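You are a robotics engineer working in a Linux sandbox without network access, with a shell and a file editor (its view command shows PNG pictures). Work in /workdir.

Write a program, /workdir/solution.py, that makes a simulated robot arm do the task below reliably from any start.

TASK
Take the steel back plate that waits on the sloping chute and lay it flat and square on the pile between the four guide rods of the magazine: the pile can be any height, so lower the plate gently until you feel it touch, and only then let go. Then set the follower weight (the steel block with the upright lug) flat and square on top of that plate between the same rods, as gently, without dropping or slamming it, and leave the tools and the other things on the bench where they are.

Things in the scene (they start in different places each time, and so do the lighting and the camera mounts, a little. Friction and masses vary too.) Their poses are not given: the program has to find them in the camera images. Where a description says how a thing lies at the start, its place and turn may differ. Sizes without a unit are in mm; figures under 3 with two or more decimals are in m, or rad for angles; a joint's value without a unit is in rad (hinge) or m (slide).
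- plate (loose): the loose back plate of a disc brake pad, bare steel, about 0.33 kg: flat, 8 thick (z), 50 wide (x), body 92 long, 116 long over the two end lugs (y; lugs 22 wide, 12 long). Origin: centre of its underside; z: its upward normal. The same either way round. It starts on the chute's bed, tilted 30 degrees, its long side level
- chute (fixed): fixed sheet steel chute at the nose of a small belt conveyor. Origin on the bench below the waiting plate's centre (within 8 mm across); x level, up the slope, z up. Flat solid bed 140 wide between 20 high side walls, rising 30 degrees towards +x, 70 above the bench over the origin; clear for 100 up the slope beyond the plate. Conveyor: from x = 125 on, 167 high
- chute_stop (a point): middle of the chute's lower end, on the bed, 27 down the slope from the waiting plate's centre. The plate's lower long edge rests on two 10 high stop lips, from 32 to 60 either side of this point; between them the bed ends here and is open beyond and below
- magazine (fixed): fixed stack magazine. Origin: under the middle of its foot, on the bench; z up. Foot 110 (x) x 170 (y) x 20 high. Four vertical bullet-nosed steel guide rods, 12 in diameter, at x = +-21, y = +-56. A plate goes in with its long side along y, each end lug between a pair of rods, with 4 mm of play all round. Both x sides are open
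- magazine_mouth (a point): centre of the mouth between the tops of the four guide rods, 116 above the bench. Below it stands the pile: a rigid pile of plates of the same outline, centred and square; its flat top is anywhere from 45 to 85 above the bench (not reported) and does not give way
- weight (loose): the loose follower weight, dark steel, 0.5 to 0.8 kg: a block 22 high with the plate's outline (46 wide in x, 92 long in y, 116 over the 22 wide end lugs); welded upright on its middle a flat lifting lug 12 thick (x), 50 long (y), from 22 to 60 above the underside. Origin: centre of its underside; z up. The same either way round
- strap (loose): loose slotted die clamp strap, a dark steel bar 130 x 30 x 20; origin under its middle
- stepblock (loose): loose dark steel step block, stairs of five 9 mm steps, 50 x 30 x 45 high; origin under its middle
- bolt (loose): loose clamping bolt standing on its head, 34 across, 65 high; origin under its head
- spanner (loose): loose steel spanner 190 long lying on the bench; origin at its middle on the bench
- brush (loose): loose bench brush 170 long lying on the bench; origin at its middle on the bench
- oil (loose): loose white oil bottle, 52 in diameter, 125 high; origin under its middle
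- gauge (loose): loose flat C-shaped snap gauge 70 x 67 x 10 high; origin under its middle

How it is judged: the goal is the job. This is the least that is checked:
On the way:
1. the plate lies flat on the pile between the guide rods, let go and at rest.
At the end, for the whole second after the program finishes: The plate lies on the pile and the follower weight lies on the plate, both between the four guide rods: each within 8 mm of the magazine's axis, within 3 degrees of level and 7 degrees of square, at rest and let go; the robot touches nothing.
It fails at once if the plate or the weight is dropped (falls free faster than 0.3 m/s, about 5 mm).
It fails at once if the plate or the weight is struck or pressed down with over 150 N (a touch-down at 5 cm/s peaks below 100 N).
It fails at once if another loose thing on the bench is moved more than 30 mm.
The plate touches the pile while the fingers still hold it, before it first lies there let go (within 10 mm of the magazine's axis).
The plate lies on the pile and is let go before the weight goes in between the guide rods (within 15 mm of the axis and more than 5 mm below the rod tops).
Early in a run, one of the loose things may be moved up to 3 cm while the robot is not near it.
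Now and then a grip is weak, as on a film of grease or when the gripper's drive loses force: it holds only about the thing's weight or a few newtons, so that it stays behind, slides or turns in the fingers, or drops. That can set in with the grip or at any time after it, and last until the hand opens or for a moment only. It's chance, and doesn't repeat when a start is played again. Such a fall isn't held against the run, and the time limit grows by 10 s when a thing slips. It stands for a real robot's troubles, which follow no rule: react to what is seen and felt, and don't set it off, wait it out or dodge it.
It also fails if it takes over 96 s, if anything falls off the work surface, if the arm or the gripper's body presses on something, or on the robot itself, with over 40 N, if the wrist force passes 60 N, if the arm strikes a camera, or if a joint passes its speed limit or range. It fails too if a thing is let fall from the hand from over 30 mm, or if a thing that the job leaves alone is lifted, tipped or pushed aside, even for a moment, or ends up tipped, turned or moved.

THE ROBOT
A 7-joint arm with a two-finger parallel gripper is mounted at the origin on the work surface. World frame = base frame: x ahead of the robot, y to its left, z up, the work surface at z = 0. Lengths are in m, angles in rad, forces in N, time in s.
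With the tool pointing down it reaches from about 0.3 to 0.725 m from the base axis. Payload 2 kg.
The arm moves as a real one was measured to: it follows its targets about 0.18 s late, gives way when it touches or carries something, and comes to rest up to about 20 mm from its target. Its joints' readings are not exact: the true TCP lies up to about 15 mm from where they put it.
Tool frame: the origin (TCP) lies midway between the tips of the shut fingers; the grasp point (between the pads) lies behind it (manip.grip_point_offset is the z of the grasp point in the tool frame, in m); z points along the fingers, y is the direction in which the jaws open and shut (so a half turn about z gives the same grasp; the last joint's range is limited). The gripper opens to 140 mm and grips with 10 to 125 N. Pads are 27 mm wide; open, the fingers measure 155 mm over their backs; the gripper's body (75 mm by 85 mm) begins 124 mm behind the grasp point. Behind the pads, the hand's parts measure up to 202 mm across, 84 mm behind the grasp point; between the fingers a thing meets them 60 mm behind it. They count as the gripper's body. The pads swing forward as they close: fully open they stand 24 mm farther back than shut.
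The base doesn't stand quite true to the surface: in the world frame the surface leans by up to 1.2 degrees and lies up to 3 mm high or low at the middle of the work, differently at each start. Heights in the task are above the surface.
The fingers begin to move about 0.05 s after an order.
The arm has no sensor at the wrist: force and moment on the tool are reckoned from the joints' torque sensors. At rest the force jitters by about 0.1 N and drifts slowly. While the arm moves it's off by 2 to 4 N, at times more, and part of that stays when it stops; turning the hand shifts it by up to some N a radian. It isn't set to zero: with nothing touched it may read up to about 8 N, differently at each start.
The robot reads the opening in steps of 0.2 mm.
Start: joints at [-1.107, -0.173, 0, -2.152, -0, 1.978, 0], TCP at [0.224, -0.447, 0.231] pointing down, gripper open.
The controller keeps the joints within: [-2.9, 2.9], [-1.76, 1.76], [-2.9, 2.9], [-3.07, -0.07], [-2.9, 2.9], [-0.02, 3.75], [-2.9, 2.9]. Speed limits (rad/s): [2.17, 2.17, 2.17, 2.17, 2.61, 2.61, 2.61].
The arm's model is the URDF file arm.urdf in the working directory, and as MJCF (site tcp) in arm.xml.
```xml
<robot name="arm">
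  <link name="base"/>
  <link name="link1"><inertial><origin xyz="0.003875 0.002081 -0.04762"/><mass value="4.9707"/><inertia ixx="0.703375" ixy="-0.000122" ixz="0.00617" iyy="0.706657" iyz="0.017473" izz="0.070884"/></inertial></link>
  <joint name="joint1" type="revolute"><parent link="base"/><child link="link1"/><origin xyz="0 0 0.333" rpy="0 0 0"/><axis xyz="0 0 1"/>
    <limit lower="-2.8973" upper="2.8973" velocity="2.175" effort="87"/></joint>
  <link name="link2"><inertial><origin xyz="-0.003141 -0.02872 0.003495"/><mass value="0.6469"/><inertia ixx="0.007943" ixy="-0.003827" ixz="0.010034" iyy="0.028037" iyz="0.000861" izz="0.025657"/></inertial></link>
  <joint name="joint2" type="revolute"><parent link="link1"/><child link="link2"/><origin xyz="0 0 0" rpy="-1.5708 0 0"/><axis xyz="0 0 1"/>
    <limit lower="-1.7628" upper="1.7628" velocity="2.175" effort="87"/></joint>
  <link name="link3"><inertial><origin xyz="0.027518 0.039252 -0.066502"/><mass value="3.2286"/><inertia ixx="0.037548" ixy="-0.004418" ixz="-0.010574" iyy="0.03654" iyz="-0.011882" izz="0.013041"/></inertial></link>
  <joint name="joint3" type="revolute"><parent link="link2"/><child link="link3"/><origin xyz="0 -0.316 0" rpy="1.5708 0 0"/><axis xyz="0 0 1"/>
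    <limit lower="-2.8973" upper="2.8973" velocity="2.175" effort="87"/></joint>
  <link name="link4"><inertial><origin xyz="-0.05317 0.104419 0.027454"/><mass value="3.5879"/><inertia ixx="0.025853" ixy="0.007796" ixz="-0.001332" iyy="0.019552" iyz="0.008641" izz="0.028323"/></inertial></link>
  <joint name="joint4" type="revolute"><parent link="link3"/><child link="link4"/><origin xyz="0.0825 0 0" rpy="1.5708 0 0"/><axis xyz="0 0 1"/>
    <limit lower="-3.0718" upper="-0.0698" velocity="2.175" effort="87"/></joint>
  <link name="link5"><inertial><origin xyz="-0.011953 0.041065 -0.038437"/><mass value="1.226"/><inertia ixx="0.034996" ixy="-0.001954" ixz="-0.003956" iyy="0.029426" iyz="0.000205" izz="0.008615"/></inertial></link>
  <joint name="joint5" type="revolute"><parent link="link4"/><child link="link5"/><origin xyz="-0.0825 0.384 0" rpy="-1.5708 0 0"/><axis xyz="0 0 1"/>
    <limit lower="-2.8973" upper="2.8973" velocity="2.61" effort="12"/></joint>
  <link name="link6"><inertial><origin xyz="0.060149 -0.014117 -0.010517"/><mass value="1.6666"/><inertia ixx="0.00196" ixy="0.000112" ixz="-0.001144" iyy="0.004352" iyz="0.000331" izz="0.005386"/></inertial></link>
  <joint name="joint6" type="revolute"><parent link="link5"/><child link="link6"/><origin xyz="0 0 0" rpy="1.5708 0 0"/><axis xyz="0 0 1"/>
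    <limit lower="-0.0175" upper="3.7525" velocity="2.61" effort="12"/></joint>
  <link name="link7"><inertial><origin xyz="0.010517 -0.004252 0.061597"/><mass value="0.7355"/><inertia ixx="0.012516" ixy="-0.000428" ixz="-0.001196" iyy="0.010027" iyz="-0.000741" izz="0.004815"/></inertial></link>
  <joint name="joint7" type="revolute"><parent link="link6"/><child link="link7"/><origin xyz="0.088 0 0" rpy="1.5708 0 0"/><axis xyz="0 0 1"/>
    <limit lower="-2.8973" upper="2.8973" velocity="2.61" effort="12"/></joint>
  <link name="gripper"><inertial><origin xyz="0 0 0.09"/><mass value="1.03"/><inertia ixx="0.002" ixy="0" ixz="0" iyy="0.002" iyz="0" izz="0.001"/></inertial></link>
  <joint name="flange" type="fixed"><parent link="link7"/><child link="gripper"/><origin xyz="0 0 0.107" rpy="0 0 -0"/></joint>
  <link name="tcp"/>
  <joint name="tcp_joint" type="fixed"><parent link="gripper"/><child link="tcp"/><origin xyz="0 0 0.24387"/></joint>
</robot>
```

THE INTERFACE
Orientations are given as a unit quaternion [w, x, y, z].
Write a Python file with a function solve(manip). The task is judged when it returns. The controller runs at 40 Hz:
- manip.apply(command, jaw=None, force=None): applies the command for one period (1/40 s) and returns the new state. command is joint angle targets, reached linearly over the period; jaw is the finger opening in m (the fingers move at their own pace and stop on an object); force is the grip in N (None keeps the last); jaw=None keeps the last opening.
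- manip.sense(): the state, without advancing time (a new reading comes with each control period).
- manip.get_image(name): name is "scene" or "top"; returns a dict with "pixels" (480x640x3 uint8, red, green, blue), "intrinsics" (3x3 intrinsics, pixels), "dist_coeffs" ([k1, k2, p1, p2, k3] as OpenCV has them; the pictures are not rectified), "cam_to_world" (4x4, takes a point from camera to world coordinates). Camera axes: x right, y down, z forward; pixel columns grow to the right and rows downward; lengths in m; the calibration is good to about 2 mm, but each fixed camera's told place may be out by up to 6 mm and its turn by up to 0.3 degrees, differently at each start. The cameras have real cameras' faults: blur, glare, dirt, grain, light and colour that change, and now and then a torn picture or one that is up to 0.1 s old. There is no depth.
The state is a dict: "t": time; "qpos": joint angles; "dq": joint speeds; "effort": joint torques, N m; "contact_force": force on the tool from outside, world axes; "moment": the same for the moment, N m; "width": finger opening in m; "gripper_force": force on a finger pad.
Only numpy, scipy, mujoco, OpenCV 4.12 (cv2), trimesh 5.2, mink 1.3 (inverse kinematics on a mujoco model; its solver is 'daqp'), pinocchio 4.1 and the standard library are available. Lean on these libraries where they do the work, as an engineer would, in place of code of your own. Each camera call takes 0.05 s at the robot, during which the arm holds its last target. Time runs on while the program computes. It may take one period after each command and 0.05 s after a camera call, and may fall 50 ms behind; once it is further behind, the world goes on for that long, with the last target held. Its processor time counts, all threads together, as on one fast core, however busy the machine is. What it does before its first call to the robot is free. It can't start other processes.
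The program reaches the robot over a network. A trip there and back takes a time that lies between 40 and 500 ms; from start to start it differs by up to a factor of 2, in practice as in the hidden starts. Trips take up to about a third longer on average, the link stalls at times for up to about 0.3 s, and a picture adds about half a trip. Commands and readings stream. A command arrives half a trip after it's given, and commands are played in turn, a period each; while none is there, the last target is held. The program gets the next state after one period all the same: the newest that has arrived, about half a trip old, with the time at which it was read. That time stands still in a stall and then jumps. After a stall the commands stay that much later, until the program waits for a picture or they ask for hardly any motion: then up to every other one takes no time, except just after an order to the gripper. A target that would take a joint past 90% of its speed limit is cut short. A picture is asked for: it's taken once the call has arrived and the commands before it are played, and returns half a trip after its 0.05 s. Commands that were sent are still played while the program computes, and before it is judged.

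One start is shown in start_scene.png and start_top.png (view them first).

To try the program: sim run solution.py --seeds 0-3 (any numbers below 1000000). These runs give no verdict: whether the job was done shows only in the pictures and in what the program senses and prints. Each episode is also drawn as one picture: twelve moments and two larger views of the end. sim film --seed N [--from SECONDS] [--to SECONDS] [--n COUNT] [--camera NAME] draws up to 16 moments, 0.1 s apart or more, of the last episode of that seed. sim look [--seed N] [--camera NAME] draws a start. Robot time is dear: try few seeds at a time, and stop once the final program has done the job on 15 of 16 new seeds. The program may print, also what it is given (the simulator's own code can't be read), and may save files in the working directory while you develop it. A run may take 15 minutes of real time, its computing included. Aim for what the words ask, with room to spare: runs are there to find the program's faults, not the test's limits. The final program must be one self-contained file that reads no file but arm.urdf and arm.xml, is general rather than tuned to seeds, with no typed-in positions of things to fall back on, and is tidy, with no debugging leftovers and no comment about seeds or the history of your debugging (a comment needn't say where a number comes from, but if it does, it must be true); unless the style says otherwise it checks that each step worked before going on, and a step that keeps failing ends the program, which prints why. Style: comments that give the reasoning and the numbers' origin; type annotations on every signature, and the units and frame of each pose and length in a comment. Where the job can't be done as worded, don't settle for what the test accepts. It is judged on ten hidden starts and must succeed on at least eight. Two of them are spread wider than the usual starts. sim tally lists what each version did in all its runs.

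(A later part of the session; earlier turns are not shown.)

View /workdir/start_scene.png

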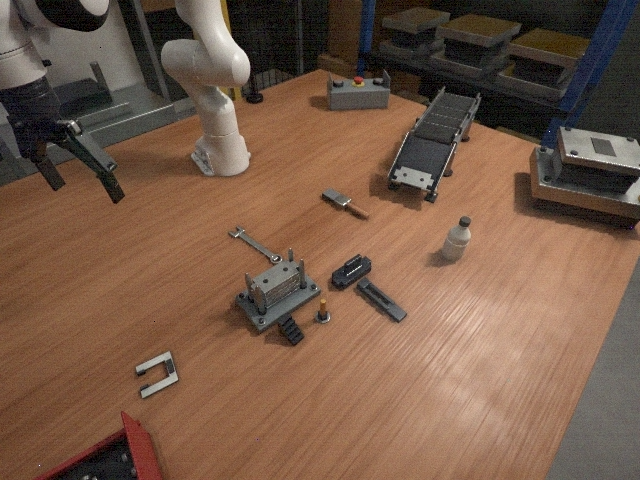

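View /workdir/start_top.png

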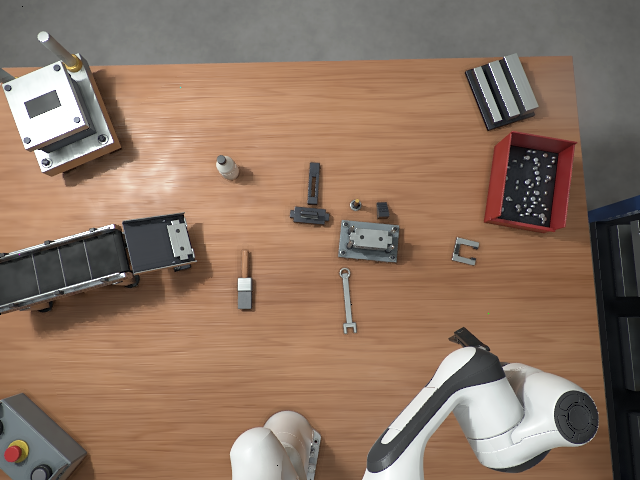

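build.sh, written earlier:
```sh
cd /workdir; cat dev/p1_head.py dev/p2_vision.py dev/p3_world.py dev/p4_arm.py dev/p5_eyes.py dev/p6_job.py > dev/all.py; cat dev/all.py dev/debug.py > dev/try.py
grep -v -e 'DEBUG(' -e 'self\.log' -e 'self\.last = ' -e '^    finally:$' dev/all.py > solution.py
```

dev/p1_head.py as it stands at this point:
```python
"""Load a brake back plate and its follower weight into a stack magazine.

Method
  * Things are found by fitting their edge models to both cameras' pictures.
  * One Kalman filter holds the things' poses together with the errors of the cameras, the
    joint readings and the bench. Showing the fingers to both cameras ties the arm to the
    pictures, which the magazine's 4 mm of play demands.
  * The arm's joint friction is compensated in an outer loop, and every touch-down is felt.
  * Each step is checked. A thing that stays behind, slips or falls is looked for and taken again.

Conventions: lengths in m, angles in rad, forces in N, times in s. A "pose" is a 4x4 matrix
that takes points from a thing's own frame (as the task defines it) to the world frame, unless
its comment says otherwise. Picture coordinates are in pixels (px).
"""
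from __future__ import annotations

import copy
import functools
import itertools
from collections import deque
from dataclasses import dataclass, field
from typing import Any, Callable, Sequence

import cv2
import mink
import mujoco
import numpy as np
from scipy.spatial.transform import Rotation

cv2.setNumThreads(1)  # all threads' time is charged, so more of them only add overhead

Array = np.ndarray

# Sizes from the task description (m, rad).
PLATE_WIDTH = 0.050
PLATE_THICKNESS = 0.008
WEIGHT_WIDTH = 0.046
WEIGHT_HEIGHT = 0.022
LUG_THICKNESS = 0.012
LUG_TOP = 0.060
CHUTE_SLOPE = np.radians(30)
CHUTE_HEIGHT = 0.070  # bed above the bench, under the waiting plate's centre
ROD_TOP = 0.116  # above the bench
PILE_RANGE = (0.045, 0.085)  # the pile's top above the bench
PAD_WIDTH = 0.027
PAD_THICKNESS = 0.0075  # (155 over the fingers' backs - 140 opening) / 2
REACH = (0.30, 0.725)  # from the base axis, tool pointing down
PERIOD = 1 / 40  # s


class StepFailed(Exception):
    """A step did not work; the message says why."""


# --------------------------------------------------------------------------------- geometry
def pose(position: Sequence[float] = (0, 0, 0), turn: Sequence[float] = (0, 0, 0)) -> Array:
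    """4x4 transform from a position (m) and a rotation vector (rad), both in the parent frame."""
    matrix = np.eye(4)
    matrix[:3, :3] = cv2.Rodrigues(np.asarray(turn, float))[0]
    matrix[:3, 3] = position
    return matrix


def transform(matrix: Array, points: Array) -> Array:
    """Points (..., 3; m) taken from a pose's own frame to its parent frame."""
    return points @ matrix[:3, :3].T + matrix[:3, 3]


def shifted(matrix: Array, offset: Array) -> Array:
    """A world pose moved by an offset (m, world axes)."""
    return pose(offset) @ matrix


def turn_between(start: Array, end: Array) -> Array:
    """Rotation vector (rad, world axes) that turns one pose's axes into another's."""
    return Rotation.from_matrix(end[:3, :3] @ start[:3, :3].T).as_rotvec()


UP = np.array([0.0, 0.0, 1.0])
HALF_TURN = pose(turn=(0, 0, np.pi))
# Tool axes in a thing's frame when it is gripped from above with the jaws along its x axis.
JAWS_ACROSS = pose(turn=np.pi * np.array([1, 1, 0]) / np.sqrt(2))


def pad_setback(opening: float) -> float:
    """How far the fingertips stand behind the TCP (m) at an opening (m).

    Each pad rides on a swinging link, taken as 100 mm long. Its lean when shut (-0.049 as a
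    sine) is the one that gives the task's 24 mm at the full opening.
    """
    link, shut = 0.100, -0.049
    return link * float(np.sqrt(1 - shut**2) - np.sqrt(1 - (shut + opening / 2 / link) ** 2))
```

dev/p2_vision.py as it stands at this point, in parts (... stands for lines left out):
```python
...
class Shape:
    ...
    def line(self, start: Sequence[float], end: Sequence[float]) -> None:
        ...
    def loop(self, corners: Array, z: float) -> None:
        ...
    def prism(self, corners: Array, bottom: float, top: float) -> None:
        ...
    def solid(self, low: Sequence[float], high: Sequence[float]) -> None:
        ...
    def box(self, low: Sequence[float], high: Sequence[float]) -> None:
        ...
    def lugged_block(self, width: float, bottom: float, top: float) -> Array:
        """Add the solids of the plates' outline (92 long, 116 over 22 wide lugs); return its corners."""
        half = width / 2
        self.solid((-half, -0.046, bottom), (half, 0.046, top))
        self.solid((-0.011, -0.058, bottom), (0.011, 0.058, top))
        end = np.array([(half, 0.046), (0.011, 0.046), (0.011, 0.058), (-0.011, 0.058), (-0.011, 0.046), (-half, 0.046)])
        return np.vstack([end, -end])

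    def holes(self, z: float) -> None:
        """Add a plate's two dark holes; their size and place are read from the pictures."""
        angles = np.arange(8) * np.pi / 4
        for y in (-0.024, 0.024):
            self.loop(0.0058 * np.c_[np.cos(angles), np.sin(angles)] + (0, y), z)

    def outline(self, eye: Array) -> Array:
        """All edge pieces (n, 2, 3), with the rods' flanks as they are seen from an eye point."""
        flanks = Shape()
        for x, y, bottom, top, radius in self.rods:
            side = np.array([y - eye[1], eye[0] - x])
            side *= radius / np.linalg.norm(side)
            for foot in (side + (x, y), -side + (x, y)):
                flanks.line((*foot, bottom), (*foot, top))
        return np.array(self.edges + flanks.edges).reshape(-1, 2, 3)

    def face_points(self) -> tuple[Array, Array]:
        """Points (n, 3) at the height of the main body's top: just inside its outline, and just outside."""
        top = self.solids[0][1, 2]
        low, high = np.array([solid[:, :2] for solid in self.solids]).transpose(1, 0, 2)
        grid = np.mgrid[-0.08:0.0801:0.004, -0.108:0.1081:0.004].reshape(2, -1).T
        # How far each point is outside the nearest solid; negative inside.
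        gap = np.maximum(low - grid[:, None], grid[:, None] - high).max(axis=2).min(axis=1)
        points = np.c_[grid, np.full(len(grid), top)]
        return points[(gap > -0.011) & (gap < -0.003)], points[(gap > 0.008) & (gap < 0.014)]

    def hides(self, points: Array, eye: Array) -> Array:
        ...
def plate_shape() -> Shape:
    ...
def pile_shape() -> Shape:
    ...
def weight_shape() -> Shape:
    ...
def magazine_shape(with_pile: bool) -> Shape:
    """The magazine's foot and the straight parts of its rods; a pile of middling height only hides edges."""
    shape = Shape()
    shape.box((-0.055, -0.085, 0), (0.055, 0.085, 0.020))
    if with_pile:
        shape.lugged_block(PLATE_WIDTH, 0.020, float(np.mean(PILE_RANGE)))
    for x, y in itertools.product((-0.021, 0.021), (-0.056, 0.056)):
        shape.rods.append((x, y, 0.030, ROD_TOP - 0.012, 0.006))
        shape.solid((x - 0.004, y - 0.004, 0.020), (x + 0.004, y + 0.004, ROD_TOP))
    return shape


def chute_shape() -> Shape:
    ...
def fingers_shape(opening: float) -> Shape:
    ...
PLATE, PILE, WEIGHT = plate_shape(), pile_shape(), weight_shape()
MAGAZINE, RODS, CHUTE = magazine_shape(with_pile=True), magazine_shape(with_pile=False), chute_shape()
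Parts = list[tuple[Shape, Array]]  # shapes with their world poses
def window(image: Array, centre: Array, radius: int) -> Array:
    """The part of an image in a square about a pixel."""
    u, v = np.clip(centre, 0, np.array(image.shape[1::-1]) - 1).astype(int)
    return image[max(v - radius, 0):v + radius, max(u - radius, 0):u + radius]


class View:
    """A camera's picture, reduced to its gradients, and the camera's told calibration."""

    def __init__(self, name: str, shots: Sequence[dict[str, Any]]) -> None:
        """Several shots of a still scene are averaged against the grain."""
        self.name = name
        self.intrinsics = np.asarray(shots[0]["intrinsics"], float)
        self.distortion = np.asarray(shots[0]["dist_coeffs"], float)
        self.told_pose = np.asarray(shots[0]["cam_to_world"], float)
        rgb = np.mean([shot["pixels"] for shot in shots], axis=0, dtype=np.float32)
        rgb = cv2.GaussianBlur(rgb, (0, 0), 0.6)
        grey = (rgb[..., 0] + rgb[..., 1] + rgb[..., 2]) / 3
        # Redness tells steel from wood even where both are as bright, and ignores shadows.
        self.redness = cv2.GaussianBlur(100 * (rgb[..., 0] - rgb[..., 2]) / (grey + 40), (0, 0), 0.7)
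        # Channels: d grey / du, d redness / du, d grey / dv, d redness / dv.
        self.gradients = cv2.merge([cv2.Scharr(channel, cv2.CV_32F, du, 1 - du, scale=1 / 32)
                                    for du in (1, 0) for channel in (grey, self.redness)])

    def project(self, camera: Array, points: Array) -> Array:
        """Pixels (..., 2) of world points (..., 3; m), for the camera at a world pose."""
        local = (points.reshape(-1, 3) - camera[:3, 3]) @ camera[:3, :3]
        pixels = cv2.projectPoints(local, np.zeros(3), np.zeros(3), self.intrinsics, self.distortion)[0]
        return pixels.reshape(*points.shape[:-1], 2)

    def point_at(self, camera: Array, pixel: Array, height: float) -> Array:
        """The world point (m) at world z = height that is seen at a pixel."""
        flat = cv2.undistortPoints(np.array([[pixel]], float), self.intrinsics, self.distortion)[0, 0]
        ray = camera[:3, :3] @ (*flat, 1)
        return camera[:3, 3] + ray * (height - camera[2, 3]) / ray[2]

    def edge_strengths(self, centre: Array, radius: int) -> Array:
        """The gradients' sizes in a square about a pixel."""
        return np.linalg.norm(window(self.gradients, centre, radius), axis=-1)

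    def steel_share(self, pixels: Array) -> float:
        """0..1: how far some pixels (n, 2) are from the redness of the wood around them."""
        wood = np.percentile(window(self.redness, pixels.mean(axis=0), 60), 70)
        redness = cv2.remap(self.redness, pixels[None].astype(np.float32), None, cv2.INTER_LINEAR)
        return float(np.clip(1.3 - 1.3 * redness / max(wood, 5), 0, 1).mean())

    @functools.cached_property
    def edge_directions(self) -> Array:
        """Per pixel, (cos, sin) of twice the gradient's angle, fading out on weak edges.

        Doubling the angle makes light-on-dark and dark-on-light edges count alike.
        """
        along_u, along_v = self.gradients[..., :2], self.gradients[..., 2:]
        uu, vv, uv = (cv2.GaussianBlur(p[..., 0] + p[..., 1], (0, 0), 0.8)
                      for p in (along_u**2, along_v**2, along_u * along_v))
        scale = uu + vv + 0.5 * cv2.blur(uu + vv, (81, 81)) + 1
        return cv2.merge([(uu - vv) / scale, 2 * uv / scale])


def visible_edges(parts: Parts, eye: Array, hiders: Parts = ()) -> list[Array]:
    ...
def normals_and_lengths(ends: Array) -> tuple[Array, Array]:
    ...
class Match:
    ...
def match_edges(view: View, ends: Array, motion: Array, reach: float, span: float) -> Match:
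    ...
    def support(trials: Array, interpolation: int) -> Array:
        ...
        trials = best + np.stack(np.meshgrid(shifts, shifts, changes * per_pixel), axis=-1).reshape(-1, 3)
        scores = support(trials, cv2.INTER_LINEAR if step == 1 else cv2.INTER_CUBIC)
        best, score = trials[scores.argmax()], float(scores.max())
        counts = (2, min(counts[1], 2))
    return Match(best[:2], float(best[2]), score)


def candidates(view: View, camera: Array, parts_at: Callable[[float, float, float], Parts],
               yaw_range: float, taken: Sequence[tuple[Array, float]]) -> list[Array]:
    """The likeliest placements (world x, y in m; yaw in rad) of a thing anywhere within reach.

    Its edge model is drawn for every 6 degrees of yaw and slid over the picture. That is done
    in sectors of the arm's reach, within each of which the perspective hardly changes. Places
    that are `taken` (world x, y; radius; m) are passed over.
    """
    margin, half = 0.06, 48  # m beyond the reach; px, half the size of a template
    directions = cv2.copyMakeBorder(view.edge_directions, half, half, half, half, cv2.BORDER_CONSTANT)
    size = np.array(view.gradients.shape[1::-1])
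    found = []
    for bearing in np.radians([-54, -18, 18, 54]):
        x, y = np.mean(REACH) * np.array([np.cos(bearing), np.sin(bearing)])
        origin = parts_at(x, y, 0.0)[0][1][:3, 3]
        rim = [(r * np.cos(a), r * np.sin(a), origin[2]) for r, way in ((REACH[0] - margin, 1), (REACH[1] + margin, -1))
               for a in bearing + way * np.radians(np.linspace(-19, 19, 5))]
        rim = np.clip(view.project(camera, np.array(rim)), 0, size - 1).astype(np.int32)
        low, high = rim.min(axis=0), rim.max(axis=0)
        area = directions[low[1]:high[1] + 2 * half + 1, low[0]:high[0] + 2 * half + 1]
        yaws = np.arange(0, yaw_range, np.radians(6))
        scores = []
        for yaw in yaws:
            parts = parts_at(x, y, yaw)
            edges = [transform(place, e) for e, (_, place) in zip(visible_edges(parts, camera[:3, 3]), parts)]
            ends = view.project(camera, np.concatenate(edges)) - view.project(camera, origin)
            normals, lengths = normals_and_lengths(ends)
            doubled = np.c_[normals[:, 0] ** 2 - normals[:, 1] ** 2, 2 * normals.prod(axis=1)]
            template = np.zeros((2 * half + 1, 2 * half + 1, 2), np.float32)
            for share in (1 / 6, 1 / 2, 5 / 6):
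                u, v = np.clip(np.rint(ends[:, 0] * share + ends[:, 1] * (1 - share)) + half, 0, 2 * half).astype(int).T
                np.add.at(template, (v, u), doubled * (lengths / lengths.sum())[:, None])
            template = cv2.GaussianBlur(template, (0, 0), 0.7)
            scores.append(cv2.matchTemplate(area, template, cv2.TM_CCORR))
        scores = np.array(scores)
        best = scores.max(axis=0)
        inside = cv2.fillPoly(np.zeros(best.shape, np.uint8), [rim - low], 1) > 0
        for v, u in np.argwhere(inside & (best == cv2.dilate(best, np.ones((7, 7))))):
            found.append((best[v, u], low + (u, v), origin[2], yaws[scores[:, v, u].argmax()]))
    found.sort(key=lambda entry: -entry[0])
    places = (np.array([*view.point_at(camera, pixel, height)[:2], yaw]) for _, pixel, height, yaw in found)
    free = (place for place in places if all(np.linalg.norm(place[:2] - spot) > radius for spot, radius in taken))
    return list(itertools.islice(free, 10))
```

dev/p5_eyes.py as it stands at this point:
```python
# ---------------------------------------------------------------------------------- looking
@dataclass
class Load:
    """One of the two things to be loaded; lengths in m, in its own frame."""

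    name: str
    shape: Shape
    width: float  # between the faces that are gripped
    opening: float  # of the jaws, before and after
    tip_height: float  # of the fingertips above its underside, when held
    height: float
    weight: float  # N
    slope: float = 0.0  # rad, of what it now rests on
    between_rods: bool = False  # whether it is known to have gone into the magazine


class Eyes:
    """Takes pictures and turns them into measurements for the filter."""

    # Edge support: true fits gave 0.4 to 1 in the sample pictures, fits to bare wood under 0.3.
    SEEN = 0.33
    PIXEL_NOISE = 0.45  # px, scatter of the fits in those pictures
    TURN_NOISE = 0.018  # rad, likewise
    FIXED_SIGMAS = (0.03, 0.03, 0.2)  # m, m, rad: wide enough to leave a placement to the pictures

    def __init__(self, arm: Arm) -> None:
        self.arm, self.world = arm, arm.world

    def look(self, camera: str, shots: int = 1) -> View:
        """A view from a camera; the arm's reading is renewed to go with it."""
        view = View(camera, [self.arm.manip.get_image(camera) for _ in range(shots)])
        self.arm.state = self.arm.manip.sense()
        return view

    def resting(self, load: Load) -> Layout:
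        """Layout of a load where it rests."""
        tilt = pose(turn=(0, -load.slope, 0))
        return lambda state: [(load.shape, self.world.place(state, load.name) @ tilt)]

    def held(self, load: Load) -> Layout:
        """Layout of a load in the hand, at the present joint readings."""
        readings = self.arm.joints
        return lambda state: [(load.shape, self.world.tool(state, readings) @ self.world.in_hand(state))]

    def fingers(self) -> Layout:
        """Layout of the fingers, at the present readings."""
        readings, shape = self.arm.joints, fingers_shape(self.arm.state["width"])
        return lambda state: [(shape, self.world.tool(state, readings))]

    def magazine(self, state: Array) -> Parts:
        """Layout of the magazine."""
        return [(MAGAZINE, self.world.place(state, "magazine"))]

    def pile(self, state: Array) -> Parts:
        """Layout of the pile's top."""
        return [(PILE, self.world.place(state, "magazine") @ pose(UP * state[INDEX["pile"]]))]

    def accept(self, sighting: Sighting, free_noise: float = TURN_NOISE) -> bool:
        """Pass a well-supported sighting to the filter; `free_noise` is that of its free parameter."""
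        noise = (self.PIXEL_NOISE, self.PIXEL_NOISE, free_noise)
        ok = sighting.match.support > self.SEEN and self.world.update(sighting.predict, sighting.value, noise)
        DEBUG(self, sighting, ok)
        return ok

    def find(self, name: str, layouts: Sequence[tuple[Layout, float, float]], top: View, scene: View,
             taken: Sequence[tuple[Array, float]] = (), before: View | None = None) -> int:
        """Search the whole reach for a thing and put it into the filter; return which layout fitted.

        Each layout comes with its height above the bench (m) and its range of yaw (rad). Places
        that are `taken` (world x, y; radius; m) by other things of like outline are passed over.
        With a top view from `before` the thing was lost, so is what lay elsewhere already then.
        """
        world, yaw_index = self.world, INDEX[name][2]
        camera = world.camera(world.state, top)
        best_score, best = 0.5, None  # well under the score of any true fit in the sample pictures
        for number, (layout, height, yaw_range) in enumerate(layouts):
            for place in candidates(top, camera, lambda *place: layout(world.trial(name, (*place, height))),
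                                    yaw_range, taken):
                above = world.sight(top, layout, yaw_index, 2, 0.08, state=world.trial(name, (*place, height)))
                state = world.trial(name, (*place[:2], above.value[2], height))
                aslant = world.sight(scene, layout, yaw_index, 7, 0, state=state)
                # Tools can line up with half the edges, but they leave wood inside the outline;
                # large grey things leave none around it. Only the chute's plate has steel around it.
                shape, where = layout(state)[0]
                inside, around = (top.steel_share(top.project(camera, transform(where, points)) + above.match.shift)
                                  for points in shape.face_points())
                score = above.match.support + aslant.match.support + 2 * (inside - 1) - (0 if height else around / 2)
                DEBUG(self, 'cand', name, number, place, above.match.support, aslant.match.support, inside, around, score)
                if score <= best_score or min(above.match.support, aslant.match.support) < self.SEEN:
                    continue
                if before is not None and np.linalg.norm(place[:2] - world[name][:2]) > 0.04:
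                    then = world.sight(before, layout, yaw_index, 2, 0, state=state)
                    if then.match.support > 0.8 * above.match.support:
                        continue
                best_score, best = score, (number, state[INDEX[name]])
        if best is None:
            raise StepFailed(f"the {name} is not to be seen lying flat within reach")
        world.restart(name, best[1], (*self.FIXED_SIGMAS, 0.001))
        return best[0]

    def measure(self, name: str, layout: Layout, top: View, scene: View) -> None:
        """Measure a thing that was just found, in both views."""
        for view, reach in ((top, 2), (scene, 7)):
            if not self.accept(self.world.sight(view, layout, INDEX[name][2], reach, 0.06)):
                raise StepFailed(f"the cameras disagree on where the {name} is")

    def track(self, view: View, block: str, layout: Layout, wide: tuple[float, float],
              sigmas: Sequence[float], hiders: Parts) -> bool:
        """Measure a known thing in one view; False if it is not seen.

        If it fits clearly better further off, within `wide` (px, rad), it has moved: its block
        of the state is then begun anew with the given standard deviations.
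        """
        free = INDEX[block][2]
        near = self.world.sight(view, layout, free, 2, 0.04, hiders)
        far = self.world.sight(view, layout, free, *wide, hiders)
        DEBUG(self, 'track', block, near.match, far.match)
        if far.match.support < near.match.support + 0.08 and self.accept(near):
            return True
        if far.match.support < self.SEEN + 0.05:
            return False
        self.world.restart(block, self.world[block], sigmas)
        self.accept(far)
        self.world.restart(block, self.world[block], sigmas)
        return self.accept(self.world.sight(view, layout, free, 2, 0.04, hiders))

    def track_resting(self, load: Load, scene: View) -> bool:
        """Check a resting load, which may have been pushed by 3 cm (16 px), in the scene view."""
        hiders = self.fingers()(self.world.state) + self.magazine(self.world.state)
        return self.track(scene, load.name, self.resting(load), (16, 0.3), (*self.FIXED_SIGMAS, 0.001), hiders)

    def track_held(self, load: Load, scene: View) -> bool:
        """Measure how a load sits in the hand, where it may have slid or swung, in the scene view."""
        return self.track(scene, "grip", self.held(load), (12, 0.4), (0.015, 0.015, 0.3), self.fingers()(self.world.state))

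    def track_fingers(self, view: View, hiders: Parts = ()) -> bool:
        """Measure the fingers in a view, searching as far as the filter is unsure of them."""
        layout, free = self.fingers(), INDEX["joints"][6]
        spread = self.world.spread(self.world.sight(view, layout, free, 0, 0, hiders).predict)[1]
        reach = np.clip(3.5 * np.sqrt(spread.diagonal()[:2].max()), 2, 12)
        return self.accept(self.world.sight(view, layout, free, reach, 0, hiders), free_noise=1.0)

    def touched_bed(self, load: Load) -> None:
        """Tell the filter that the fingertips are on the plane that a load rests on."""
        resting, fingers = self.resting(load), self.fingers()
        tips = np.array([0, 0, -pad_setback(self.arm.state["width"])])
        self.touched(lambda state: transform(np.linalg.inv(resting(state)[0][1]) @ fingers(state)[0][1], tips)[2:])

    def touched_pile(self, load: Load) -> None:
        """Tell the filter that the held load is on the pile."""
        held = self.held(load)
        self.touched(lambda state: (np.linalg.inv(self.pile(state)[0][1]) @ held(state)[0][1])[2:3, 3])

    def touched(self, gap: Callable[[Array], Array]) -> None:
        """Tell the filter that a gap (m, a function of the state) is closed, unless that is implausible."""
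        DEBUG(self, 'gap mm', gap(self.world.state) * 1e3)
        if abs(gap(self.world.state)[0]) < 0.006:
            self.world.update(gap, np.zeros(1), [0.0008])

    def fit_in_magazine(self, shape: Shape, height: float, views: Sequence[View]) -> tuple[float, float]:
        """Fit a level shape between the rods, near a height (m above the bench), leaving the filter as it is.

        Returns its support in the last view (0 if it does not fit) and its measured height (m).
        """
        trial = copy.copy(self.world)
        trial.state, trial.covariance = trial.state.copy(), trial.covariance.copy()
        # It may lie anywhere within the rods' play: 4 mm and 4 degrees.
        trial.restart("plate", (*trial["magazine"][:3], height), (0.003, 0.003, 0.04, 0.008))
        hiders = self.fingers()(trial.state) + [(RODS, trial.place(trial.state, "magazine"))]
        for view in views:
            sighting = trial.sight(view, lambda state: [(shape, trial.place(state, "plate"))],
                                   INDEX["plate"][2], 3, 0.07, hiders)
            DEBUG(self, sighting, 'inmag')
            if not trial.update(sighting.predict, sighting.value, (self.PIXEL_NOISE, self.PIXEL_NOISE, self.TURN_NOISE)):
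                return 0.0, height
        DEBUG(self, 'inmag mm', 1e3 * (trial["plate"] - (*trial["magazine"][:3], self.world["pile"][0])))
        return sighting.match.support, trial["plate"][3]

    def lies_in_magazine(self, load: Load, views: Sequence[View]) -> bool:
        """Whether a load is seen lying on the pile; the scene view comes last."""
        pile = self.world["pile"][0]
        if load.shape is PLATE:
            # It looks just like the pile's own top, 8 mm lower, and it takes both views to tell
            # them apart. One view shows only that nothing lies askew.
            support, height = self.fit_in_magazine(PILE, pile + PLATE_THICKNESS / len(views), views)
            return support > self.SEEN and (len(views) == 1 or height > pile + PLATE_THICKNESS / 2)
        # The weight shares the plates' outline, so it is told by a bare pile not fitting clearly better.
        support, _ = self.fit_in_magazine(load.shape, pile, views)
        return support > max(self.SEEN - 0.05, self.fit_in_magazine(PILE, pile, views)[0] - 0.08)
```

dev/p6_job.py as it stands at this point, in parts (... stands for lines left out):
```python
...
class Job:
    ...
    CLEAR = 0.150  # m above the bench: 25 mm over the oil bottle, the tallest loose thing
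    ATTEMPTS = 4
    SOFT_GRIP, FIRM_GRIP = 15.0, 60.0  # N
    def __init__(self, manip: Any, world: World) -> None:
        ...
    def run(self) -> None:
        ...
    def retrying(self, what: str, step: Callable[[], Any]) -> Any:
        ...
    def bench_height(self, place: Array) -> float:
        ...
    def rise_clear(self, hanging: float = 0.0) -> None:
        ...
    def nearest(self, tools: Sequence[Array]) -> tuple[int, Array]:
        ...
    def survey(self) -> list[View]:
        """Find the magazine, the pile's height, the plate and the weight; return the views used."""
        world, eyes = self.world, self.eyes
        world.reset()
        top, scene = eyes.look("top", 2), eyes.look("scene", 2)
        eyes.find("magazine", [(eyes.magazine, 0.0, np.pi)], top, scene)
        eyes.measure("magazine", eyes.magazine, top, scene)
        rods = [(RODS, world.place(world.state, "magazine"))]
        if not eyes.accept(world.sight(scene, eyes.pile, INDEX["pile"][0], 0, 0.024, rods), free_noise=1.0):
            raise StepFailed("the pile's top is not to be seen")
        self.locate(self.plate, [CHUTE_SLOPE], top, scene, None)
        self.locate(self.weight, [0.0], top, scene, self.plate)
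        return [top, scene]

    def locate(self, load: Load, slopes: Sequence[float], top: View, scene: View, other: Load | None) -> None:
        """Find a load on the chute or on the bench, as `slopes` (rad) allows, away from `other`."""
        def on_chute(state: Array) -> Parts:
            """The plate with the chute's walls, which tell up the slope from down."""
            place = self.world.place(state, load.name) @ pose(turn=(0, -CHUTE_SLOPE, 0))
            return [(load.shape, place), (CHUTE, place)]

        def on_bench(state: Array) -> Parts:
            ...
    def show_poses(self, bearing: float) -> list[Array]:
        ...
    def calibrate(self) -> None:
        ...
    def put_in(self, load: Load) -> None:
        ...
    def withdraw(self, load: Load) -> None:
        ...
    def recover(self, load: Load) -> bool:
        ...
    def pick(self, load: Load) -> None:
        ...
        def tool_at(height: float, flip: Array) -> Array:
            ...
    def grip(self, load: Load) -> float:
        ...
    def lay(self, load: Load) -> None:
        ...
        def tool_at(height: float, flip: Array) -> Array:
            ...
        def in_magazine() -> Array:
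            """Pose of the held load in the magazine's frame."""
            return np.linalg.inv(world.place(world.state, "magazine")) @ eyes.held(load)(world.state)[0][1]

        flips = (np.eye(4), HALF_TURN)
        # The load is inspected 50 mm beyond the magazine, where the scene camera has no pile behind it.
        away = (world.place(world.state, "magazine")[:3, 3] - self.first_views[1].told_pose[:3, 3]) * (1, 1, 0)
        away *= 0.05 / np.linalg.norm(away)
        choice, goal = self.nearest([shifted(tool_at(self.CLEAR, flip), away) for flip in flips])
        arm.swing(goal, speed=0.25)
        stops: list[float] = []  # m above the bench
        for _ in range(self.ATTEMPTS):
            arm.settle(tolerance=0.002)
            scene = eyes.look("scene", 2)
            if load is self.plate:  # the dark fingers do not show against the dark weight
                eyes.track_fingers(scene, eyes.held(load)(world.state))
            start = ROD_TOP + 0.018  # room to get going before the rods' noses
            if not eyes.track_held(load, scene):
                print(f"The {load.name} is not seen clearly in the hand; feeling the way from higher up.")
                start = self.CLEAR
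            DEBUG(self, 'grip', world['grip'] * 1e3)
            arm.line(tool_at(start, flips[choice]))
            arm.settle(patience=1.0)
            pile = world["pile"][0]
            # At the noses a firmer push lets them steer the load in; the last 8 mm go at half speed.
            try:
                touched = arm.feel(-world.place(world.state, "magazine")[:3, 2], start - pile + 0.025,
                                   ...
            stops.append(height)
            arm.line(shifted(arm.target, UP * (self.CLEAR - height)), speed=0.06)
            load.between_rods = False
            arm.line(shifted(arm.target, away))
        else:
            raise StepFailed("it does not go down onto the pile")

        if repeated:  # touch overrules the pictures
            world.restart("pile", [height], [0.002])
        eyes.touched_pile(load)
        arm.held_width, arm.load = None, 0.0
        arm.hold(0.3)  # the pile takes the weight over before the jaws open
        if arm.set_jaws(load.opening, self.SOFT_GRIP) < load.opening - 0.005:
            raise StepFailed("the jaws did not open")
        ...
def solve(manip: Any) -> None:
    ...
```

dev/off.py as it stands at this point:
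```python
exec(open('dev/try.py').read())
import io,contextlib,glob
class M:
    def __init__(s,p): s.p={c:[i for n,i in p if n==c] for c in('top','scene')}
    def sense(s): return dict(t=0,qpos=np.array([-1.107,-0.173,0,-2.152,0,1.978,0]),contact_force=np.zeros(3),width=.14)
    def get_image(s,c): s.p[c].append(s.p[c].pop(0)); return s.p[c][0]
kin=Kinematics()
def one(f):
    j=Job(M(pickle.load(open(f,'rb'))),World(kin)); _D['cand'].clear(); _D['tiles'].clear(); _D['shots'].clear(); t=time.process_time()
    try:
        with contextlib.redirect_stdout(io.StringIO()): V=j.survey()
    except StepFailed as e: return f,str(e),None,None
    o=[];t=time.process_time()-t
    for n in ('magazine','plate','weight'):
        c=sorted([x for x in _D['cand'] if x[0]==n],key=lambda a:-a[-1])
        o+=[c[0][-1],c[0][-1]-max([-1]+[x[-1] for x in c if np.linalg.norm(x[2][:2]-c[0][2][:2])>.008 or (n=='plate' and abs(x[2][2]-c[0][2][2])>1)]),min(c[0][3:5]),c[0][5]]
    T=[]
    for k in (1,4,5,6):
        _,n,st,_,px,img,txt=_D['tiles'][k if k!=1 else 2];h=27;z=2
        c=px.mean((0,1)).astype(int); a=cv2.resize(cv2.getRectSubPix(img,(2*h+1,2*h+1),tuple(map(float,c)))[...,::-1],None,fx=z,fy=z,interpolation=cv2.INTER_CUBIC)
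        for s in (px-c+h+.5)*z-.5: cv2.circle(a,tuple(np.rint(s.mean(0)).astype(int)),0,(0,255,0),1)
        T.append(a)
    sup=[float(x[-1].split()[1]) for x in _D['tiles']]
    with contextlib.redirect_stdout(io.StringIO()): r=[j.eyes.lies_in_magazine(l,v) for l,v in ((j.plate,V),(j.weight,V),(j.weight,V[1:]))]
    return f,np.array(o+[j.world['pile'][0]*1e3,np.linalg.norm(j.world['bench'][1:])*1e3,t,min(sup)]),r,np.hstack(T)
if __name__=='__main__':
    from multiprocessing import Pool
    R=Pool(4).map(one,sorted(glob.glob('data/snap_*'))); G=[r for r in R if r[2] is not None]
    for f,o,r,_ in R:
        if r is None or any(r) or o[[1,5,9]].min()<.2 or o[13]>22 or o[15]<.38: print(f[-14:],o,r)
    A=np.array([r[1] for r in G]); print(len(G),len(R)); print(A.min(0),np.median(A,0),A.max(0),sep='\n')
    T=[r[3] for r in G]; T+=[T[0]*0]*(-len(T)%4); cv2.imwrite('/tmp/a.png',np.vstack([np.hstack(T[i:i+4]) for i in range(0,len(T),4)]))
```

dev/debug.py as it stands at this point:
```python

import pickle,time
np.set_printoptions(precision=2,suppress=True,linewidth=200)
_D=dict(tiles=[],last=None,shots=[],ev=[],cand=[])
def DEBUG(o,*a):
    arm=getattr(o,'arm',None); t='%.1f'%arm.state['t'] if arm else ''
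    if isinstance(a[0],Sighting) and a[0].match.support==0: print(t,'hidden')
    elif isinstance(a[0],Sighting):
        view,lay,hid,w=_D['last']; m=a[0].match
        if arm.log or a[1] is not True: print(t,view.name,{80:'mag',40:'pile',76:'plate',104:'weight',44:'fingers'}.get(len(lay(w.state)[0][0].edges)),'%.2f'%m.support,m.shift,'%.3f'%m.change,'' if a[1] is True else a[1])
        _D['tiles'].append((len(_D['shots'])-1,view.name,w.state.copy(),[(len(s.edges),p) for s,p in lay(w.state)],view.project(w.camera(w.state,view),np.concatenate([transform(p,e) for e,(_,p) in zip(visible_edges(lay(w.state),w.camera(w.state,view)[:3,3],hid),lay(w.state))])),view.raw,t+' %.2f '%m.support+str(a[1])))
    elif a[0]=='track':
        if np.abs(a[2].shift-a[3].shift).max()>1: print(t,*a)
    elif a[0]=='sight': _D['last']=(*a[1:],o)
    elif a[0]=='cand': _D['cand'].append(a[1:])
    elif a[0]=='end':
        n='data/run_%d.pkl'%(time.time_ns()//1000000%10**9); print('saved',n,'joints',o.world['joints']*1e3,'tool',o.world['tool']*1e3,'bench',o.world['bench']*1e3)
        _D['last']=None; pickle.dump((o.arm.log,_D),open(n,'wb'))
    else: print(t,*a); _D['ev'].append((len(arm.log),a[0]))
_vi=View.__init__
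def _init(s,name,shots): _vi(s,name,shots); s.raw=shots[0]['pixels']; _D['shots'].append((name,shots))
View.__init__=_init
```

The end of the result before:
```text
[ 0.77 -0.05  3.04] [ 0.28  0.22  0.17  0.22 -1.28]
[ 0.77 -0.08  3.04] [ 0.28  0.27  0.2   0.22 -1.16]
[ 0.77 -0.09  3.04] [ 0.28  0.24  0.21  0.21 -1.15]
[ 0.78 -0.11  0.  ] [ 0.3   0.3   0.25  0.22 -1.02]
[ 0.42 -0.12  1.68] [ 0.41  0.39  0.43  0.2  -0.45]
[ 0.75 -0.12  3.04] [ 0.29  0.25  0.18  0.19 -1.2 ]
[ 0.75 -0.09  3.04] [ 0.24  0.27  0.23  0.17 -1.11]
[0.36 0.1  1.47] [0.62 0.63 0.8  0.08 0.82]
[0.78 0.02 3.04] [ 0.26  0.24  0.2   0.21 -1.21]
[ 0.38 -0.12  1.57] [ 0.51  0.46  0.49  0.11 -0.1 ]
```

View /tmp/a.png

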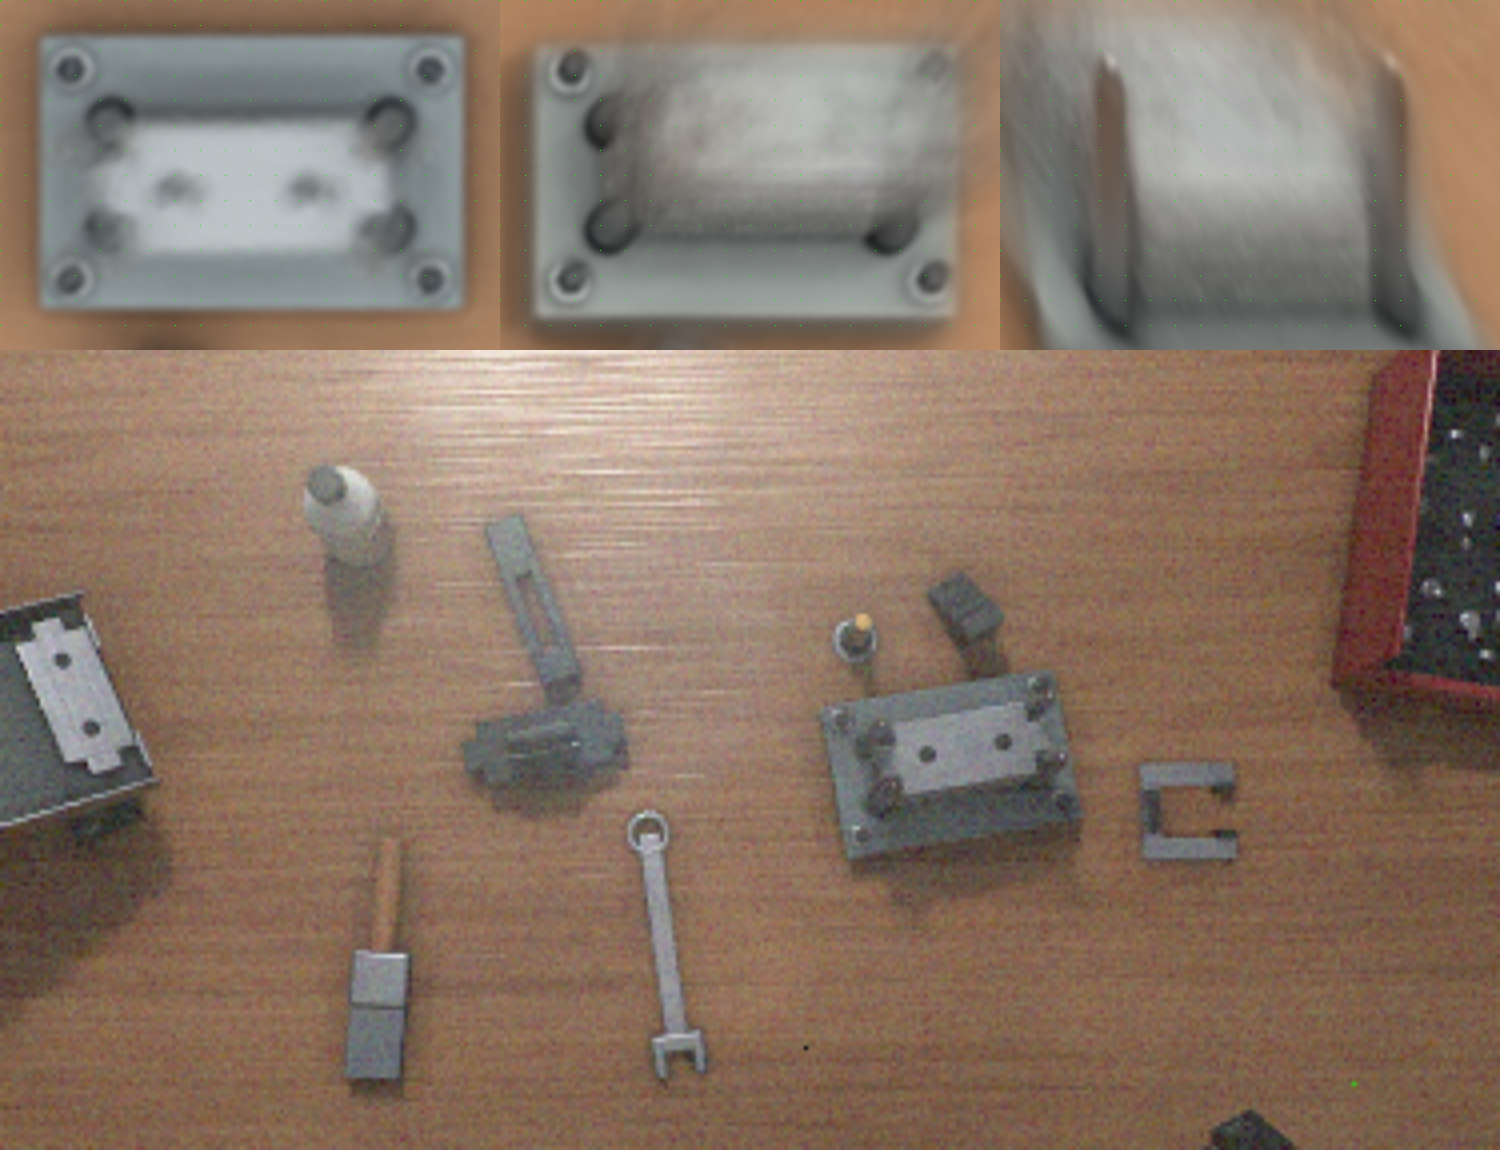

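```bash
cd /workdir; python - <<'E'
def sub(s,a,b):
    assert a in s,a
    return s.replace(a,b)
s=open('dev/p1_head.py').read()
s=sub(s,"from scipy.spatial","from scipy.ndimage import percentile_filter\nfrom scipy.spatial")
open('dev/p1_head.py','w').write(s)

s=open('dev/p2_vision.py').read()
s=sub(s,'''    def holes(self, z: float) -> None:
        """Add a plate's two dark holes; their size and place are read from the pictures."""
        angles = np.arange(8) * np.pi / 4
        for y in (-0.024, 0.024):
            self.loop(0.0058 * np.c_[np.cos(angles), np.sin(angles)] + (0, y), z)
''','''    def circle(self, x: float, y: float, z: float, radius: float) -> None:
        """Add a level circle, as an octagon."""
        angles = np.arange(8) * np.pi / 4
        self.loop(radius * np.c_[np.cos(angles), np.sin(angles)] + (x, y), z)

    def holes(self, z: float) -> None:
        """Add a plate's two dark holes; their size and place are read from the pictures."""
        for y in (-0.024, 0.024):
            self.circle(0, y, z, 0.0058)
''')
s=sub(s,'''        for x, y, bottom, top, radius in self.rods:''','''        for x, y, bottom, top, radius in self.rods:''')
s=sub(s,'''            for foot in (side + (x, y), -side + (x, y)):
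                flanks.line((*foot, bottom), (*foot, top))
''','''            for flank in (side, -side):  # straight, then a nose as long as the rod is thick
                shoulder = (*(flank + (x, y)), top - 2 * radius)
                flanks.line((*shoulder[:2], bottom), shoulder)
                flanks.line(shoulder, (*(0.4 * flank + (x, y)), top))
''')
s=sub(s,"0.030, ROD_TOP - 0.012, 0.006))","0.030, ROD_TOP, 0.006))")
s=sub(s,'''"""The magazine's foot and the straight parts of its rods; a pile of middling height only hides edges."""''','''"""The magazine's foot and rods; a pile of middling height only hides edges."""''')
s=sub(s,'''        shape.solid((x - 0.004, y - 0.004, 0.020), (x + 0.004, y + 0.004, ROD_TOP))
''','''        shape.solid((x - 0.004, y - 0.004, 0.020), (x + 0.004, y + 0.004, ROD_TOP - 0.012))
    # The bolt heads, read from the pictures, keep the foot's top and bottom edges from being mixed up.
    for x, y in itertools.product((-0.042, 0.042), (-0.072, 0.072)):
        shape.circle(x, y, 0.024, 0.0065)
''')
a=s.index('    def steel_share'); b=s.index('    @functools.cached_property')
s=s[:a]+'''    @functools.cached_property
    def steel(self) -> Array:
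        """Per pixel, 0 where it is as red as the wood around it, up to 1 where it is grey."""
        coarse = cv2.resize(self.redness, None, fx=1 / 16, fy=1 / 16, interpolation=cv2.INTER_AREA)
        wood = cv2.resize(percentile_filter(coarse, 70, size=9), self.redness.shape[::-1])
        return np.clip(1.3 - 1.3 * self.redness / np.maximum(wood, 5), 0, 1)

    def steel_share(self, pixels: Array) -> float:
        """Mean of `steel` over some pixels (n, 2)."""
        return float(cv2.remap(self.steel, pixels[None].astype(np.float32), None, cv2.INTER_LINEAR).mean())

'''+s[b:]
s=sub(s,'''        return cv2.merge([(uu - vv) / scale, 2 * uv / scale])
''','''        directions = cv2.merge([(uu - vv) / scale, 2 * uv / scale])
        return directions - cv2.blur(directions, (25, 25))  # takes out the wood's even grain
''')
s=sub(s,'''    def face_points(self)''','''    @functools.cached_property
    def face_points(self)''')
s=sub(s,'''    directions = cv2.copyMakeBorder(view.edge_directions, half, half, half, half, cv2.BORDER_CONSTANT)
''','''    features = np.pad(np.dstack([view.edge_directions, view.steel]), ((half, half), (half, half), (0, 0)))
''')
s=sub(s,"area = directions[","area = features[")
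a=s.index("            ends = view.project(camera, np.concatenate(edges)) - view"); b=s.index("            template = cv2.GaussianBlur(template")
s=s[:a]+'''            ends = view.project(camera, np.concatenate(edges)) - corner
            normals, lengths = normals_and_lengths(ends)
            doubled = np.c_[normals[:, 0] ** 2 - normals[:, 1] ** 2, 2 * normals.prod(axis=1)]
            template = np.zeros((2 * half + 1, 2 * half + 1, 3), np.float32)
            for share in (1 / 6, 1 / 2, 5 / 6):
                stamp(template[..., :2], ends[:, 0] * share + ends[:, 1] * (1 - share), doubled * lengths[:, None] / lengths.sum())
            shape, place = parts[0]
            for points, worth in zip(shape.face_points, (0.6, -0.3 * on_wood)):
                stamp(template[..., 2], view.project(camera, transform(place, points[::2])) - corner, 2 * worth / len(points))
'''+s[b:]
s=sub(s,'''        yaws = np.arange(0, yaw_range, np.radians(6))
''','''        corner = view.project(camera, origin) - half
        yaws = np.arange(0, yaw_range, np.radians(8))
''')
s=sub(s,"every 6 degrees of yaw and slid over the picture. That is done\n    in sectors of the arm's reach, within each of which the perspective hardly changes. Places\n    that are `taken` (world x, y; radius; m) are passed over.","every 8 degrees of yaw and slid over the picture, with steel asked\n    for inside the outline and, if it lies `on_wood`, wood around it. That is done in sectors of the\n    arm's reach, within each of which the perspective hardly changes. Places that are `taken`\n    (world x, y; radius; m) are passed over.")
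s=sub(s,"yaw_range: float, taken:","yaw_range: float, on_wood: bool, taken:")
s=sub(s,"np.ones((7, 7))","np.ones((11, 11))")
s=sub(s,'''def candidates(''','''def stamp(template: Array, pixels: Array, values: Array | float) -> None:
    """Add values to a template at some pixels (n, 2)."""
    u, v = np.clip(np.rint(pixels), 0, len(template) - 1).astype(int).T
    np.add.at(template, (v, u), values)


def candidates(''')
open('dev/p2_vision.py','w').write(s)

s=open('dev/p5_eyes.py').read()
s=sub(s,"yaw_range, taken):","yaw_range, not height, taken):")
s=sub(s,"shape.face_points())","shape.face_points)")
s=sub(s,"2 * (inside - 1)","3 * (inside - 1)")
s=sub(s,"yaw_index, 2, 0.08,","yaw_index, 2, 0.1,")
s=sub(s,'''        for view, reach in ((top, 2), (scene, 7)):
            if not self.accept(self.world.sight(view, layout, INDEX[name][2], reach, 0.06)):
''','''        for view in (top, scene):
            reach = 2 if view is top else self.doubt(view, layout)
            if not self.accept(self.world.sight(view, layout, INDEX[name][2], reach, 0.06)):
''')
s=sub(s,'''    def find(''','''    def doubt(self, view: View, layout: Layout) -> float:
        """How far (px) a layout may be from where it is expected in a view: three standard deviations."""
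        spread = self.world.spread(self.world.sight(view, layout, 0, 0, 0).predict)[1]
        return float(np.clip(3 * np.sqrt(spread.diagonal()[:2].max()), 2, 12))

    def find(''')
s=sub(s,'''        layout, free = self.fingers(), INDEX["joints"][6]
        spread = self.world.spread(self.world.sight(view, layout, free, 0, 0, hiders).predict)[1]
        reach = np.clip(3.5 * np.sqrt(spread.diagonal()[:2].max()), 2, 12)
        return self.accept(self.world.sight(view, layout, free, reach, 0, hiders), free_noise=1.0)
''','''        layout = self.fingers()
        return self.accept(self.world.sight(view, layout, INDEX["joints"][6], self.doubt(view, layout), 0, hiders), free_noise=1.0)
''')
s=sub(s,'''    # Edge support: true fits gave 0.4 to 1 in the sample pictures, fits to bare wood under 0.3.
    SEEN = 0.33''','''    SEEN = 0.3  # edge support; true fits gave from a little over this up to about 1 in sample pictures''')
s=sub(s,"far.match.support < self.SEEN + 0.05:","far.match.support < self.SEEN + 0.08:")
s=sub(s,"max(self.SEEN - 0.05, self.fit","max(self.SEEN, self.fit")
open('dev/p5_eyes.py','w').write(s)

s=open('dev/p6_job.py').read()
a=s.index('        eyes.measure("magazine"'); b=s.index("        return [top, scene]")
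s=s[:a]+'''        self.locate(self.plate, [CHUTE_SLOPE], top, scene, None)
        self.locate(self.weight, [0.0], top, scene, self.plate)
        # The magazine has many parallel edges, so it is measured once the cameras' errors are known.
        eyes.measure("magazine", eyes.magazine, top, scene)
        rods = [(RODS, world.place(world.state, "magazine"))]
        if eyes.accept(world.sight(scene, eyes.pile, INDEX["pile"][0], 0, 0.024, rods), free_noise=1.0):
            eyes.accept(world.sight(top, eyes.pile, INDEX["magazine"][2], 1, 0.03, rods))
        else:
            print("The pile's top is not seen clearly; it will be felt for from its greatest height on.")
            world.restart("pile", [PILE_RANGE[1]], [0.03])
'''+s[b:]
s=sub(s,"start - pile + 0.025,","start - PILE_RANGE[0] + 0.010,")
s=sub(s,"        if repeated:  # touch overrules","        if load is self.plate and abs(height - pile) > 0.006:  # touch overrules")
open('dev/p6_job.py','w').write(s)
E
sed -i 's/{80:/{112:/' dev/debug.py; sed -i 's/for k in (1,4,5,6):/for k in (5,6,1,3):/; s/k if k!=1 else 2/k/; s/h=27;z=2/h=(46 if k==5 else 27);z=2/; s/        T.append(a)/        T.append(cv2.resize(a,(110,110),interpolation=cv2.INTER_AREA) if k==5 else a)/; s/,t,min(sup)\])/,t,min(sup),*np.abs(SH[5]),*np.abs(SH[-1])])/; s/^    sup=\[/    SH=list(_D["sh"]); sup=[/; s/_D\[.tiles.\].clear();/_D["tiles"].clear(); _D["sh"]=[];/' dev/off.py; sed -i "s/        _D\['tiles'\].append/        _D.setdefault('sh',[]).append(m.shift); _D['tiles'].append/" dev/debug.py; sh dev/build.sh; OMP_NUM_THREADS=1 python dev/off.py
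```

```text
4253689524.pkl [ 1.06  0.76  0.49  1.    1.78  0.98  0.86  1.    1.4   0.51  0.69  1.   80.84  8.51  2.87  0.36  0.53  0.41  0.23  0.35] [np.False_, False, False]
9540168539.pkl [ 1.05  0.13  0.52  1.    1.75  1.02  0.86  1.    1.16  0.45  0.61  1.   63.82  4.39  3.21  0.37  0.35  0.23  0.12  0.12] [np.False_, False, False]
4923916558.pkl [ 0.95  0.59  0.38  1.    1.99  1.07  0.93  1.    1.1   0.14  0.57  1.   79.43 20.76  2.75  0.4   0.35  4.77  0.12  0.12] [np.False_, False, False]
0045050753.pkl [ 1.14  0.29  0.48  1.    1.77  0.97  0.88  1.    1.16  0.46  0.48  1.   48.16  4.48  2.69  0.31  0.23  0.23  0.12  0.35] [np.False_, False, False]
1437617390.pkl [ 0.82  0.44  0.37  1.    1.67  0.82  0.82  1.    0.85  0.    0.49  1.   81.91  4.48  3.1   0.37  0.77  0.24  0.35  0.12] [np.False_, False, False]
5559573794.pkl [ 1.01  0.79  0.37  1.    1.63  0.92  0.74  1.    1.2   0.66  0.61  1.   64.89  9.53  3.01  0.35  0.53  0.    0.12  0.35] [np.False_, True, True]
0854758698.pkl [ 1.14  0.82  0.48  1.    1.64  0.66  0.76  1.    1.12  0.    0.62  1.   53.39  3.76  3.04  0.47  1.23  0.65  0.23  0.65] [np.False_, False, False]
1602037204.pkl [ 0.95  0.66  0.43  1.    1.84  1.11  0.92  1.    0.93  0.1   0.56  0.96 83.08  9.71  2.87  0.4   0.12  0.12  0.    0.23] [np.False_, False, False]
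8741134292.pkl [ 0.93  0.68  0.39  1.    1.43  0.43  0.67  1.    1.2   0.    0.6   1.   84.76 11.08  3.04  0.44  0.23  2.    0.23  0.  ] [np.False_, False, False]
ata/snap_7.pkl [ 1.04  0.8   0.52  1.    1.8   1.12  0.85  1.    0.94  0.05  0.46  1.   84.6   6.48  2.92  0.46  0.12  0.23  0.23  0.23] [np.False_, False, False]
71 71
[ 0.82  0.13  0.37  1.    1.37  0.43  0.65  1.    0.85  0.    0.46  0.96 44.98  0.35  2.69  0.31  0.    0.    0.    0.  ]
[ 1.02  0.72  0.46  1.    1.73  0.93  0.83  1.    1.2   0.61  0.6   1.   63.82  6.13  3.05  0.45  0.35  0.53  0.12  0.23]
[ 1.22  0.94  0.6   1.    1.99  1.14  0.96  1.    1.51  0.94  0.73  1.   84.78 20.76  3.21  0.53  2.59  4.77  0.53  0.65]
```

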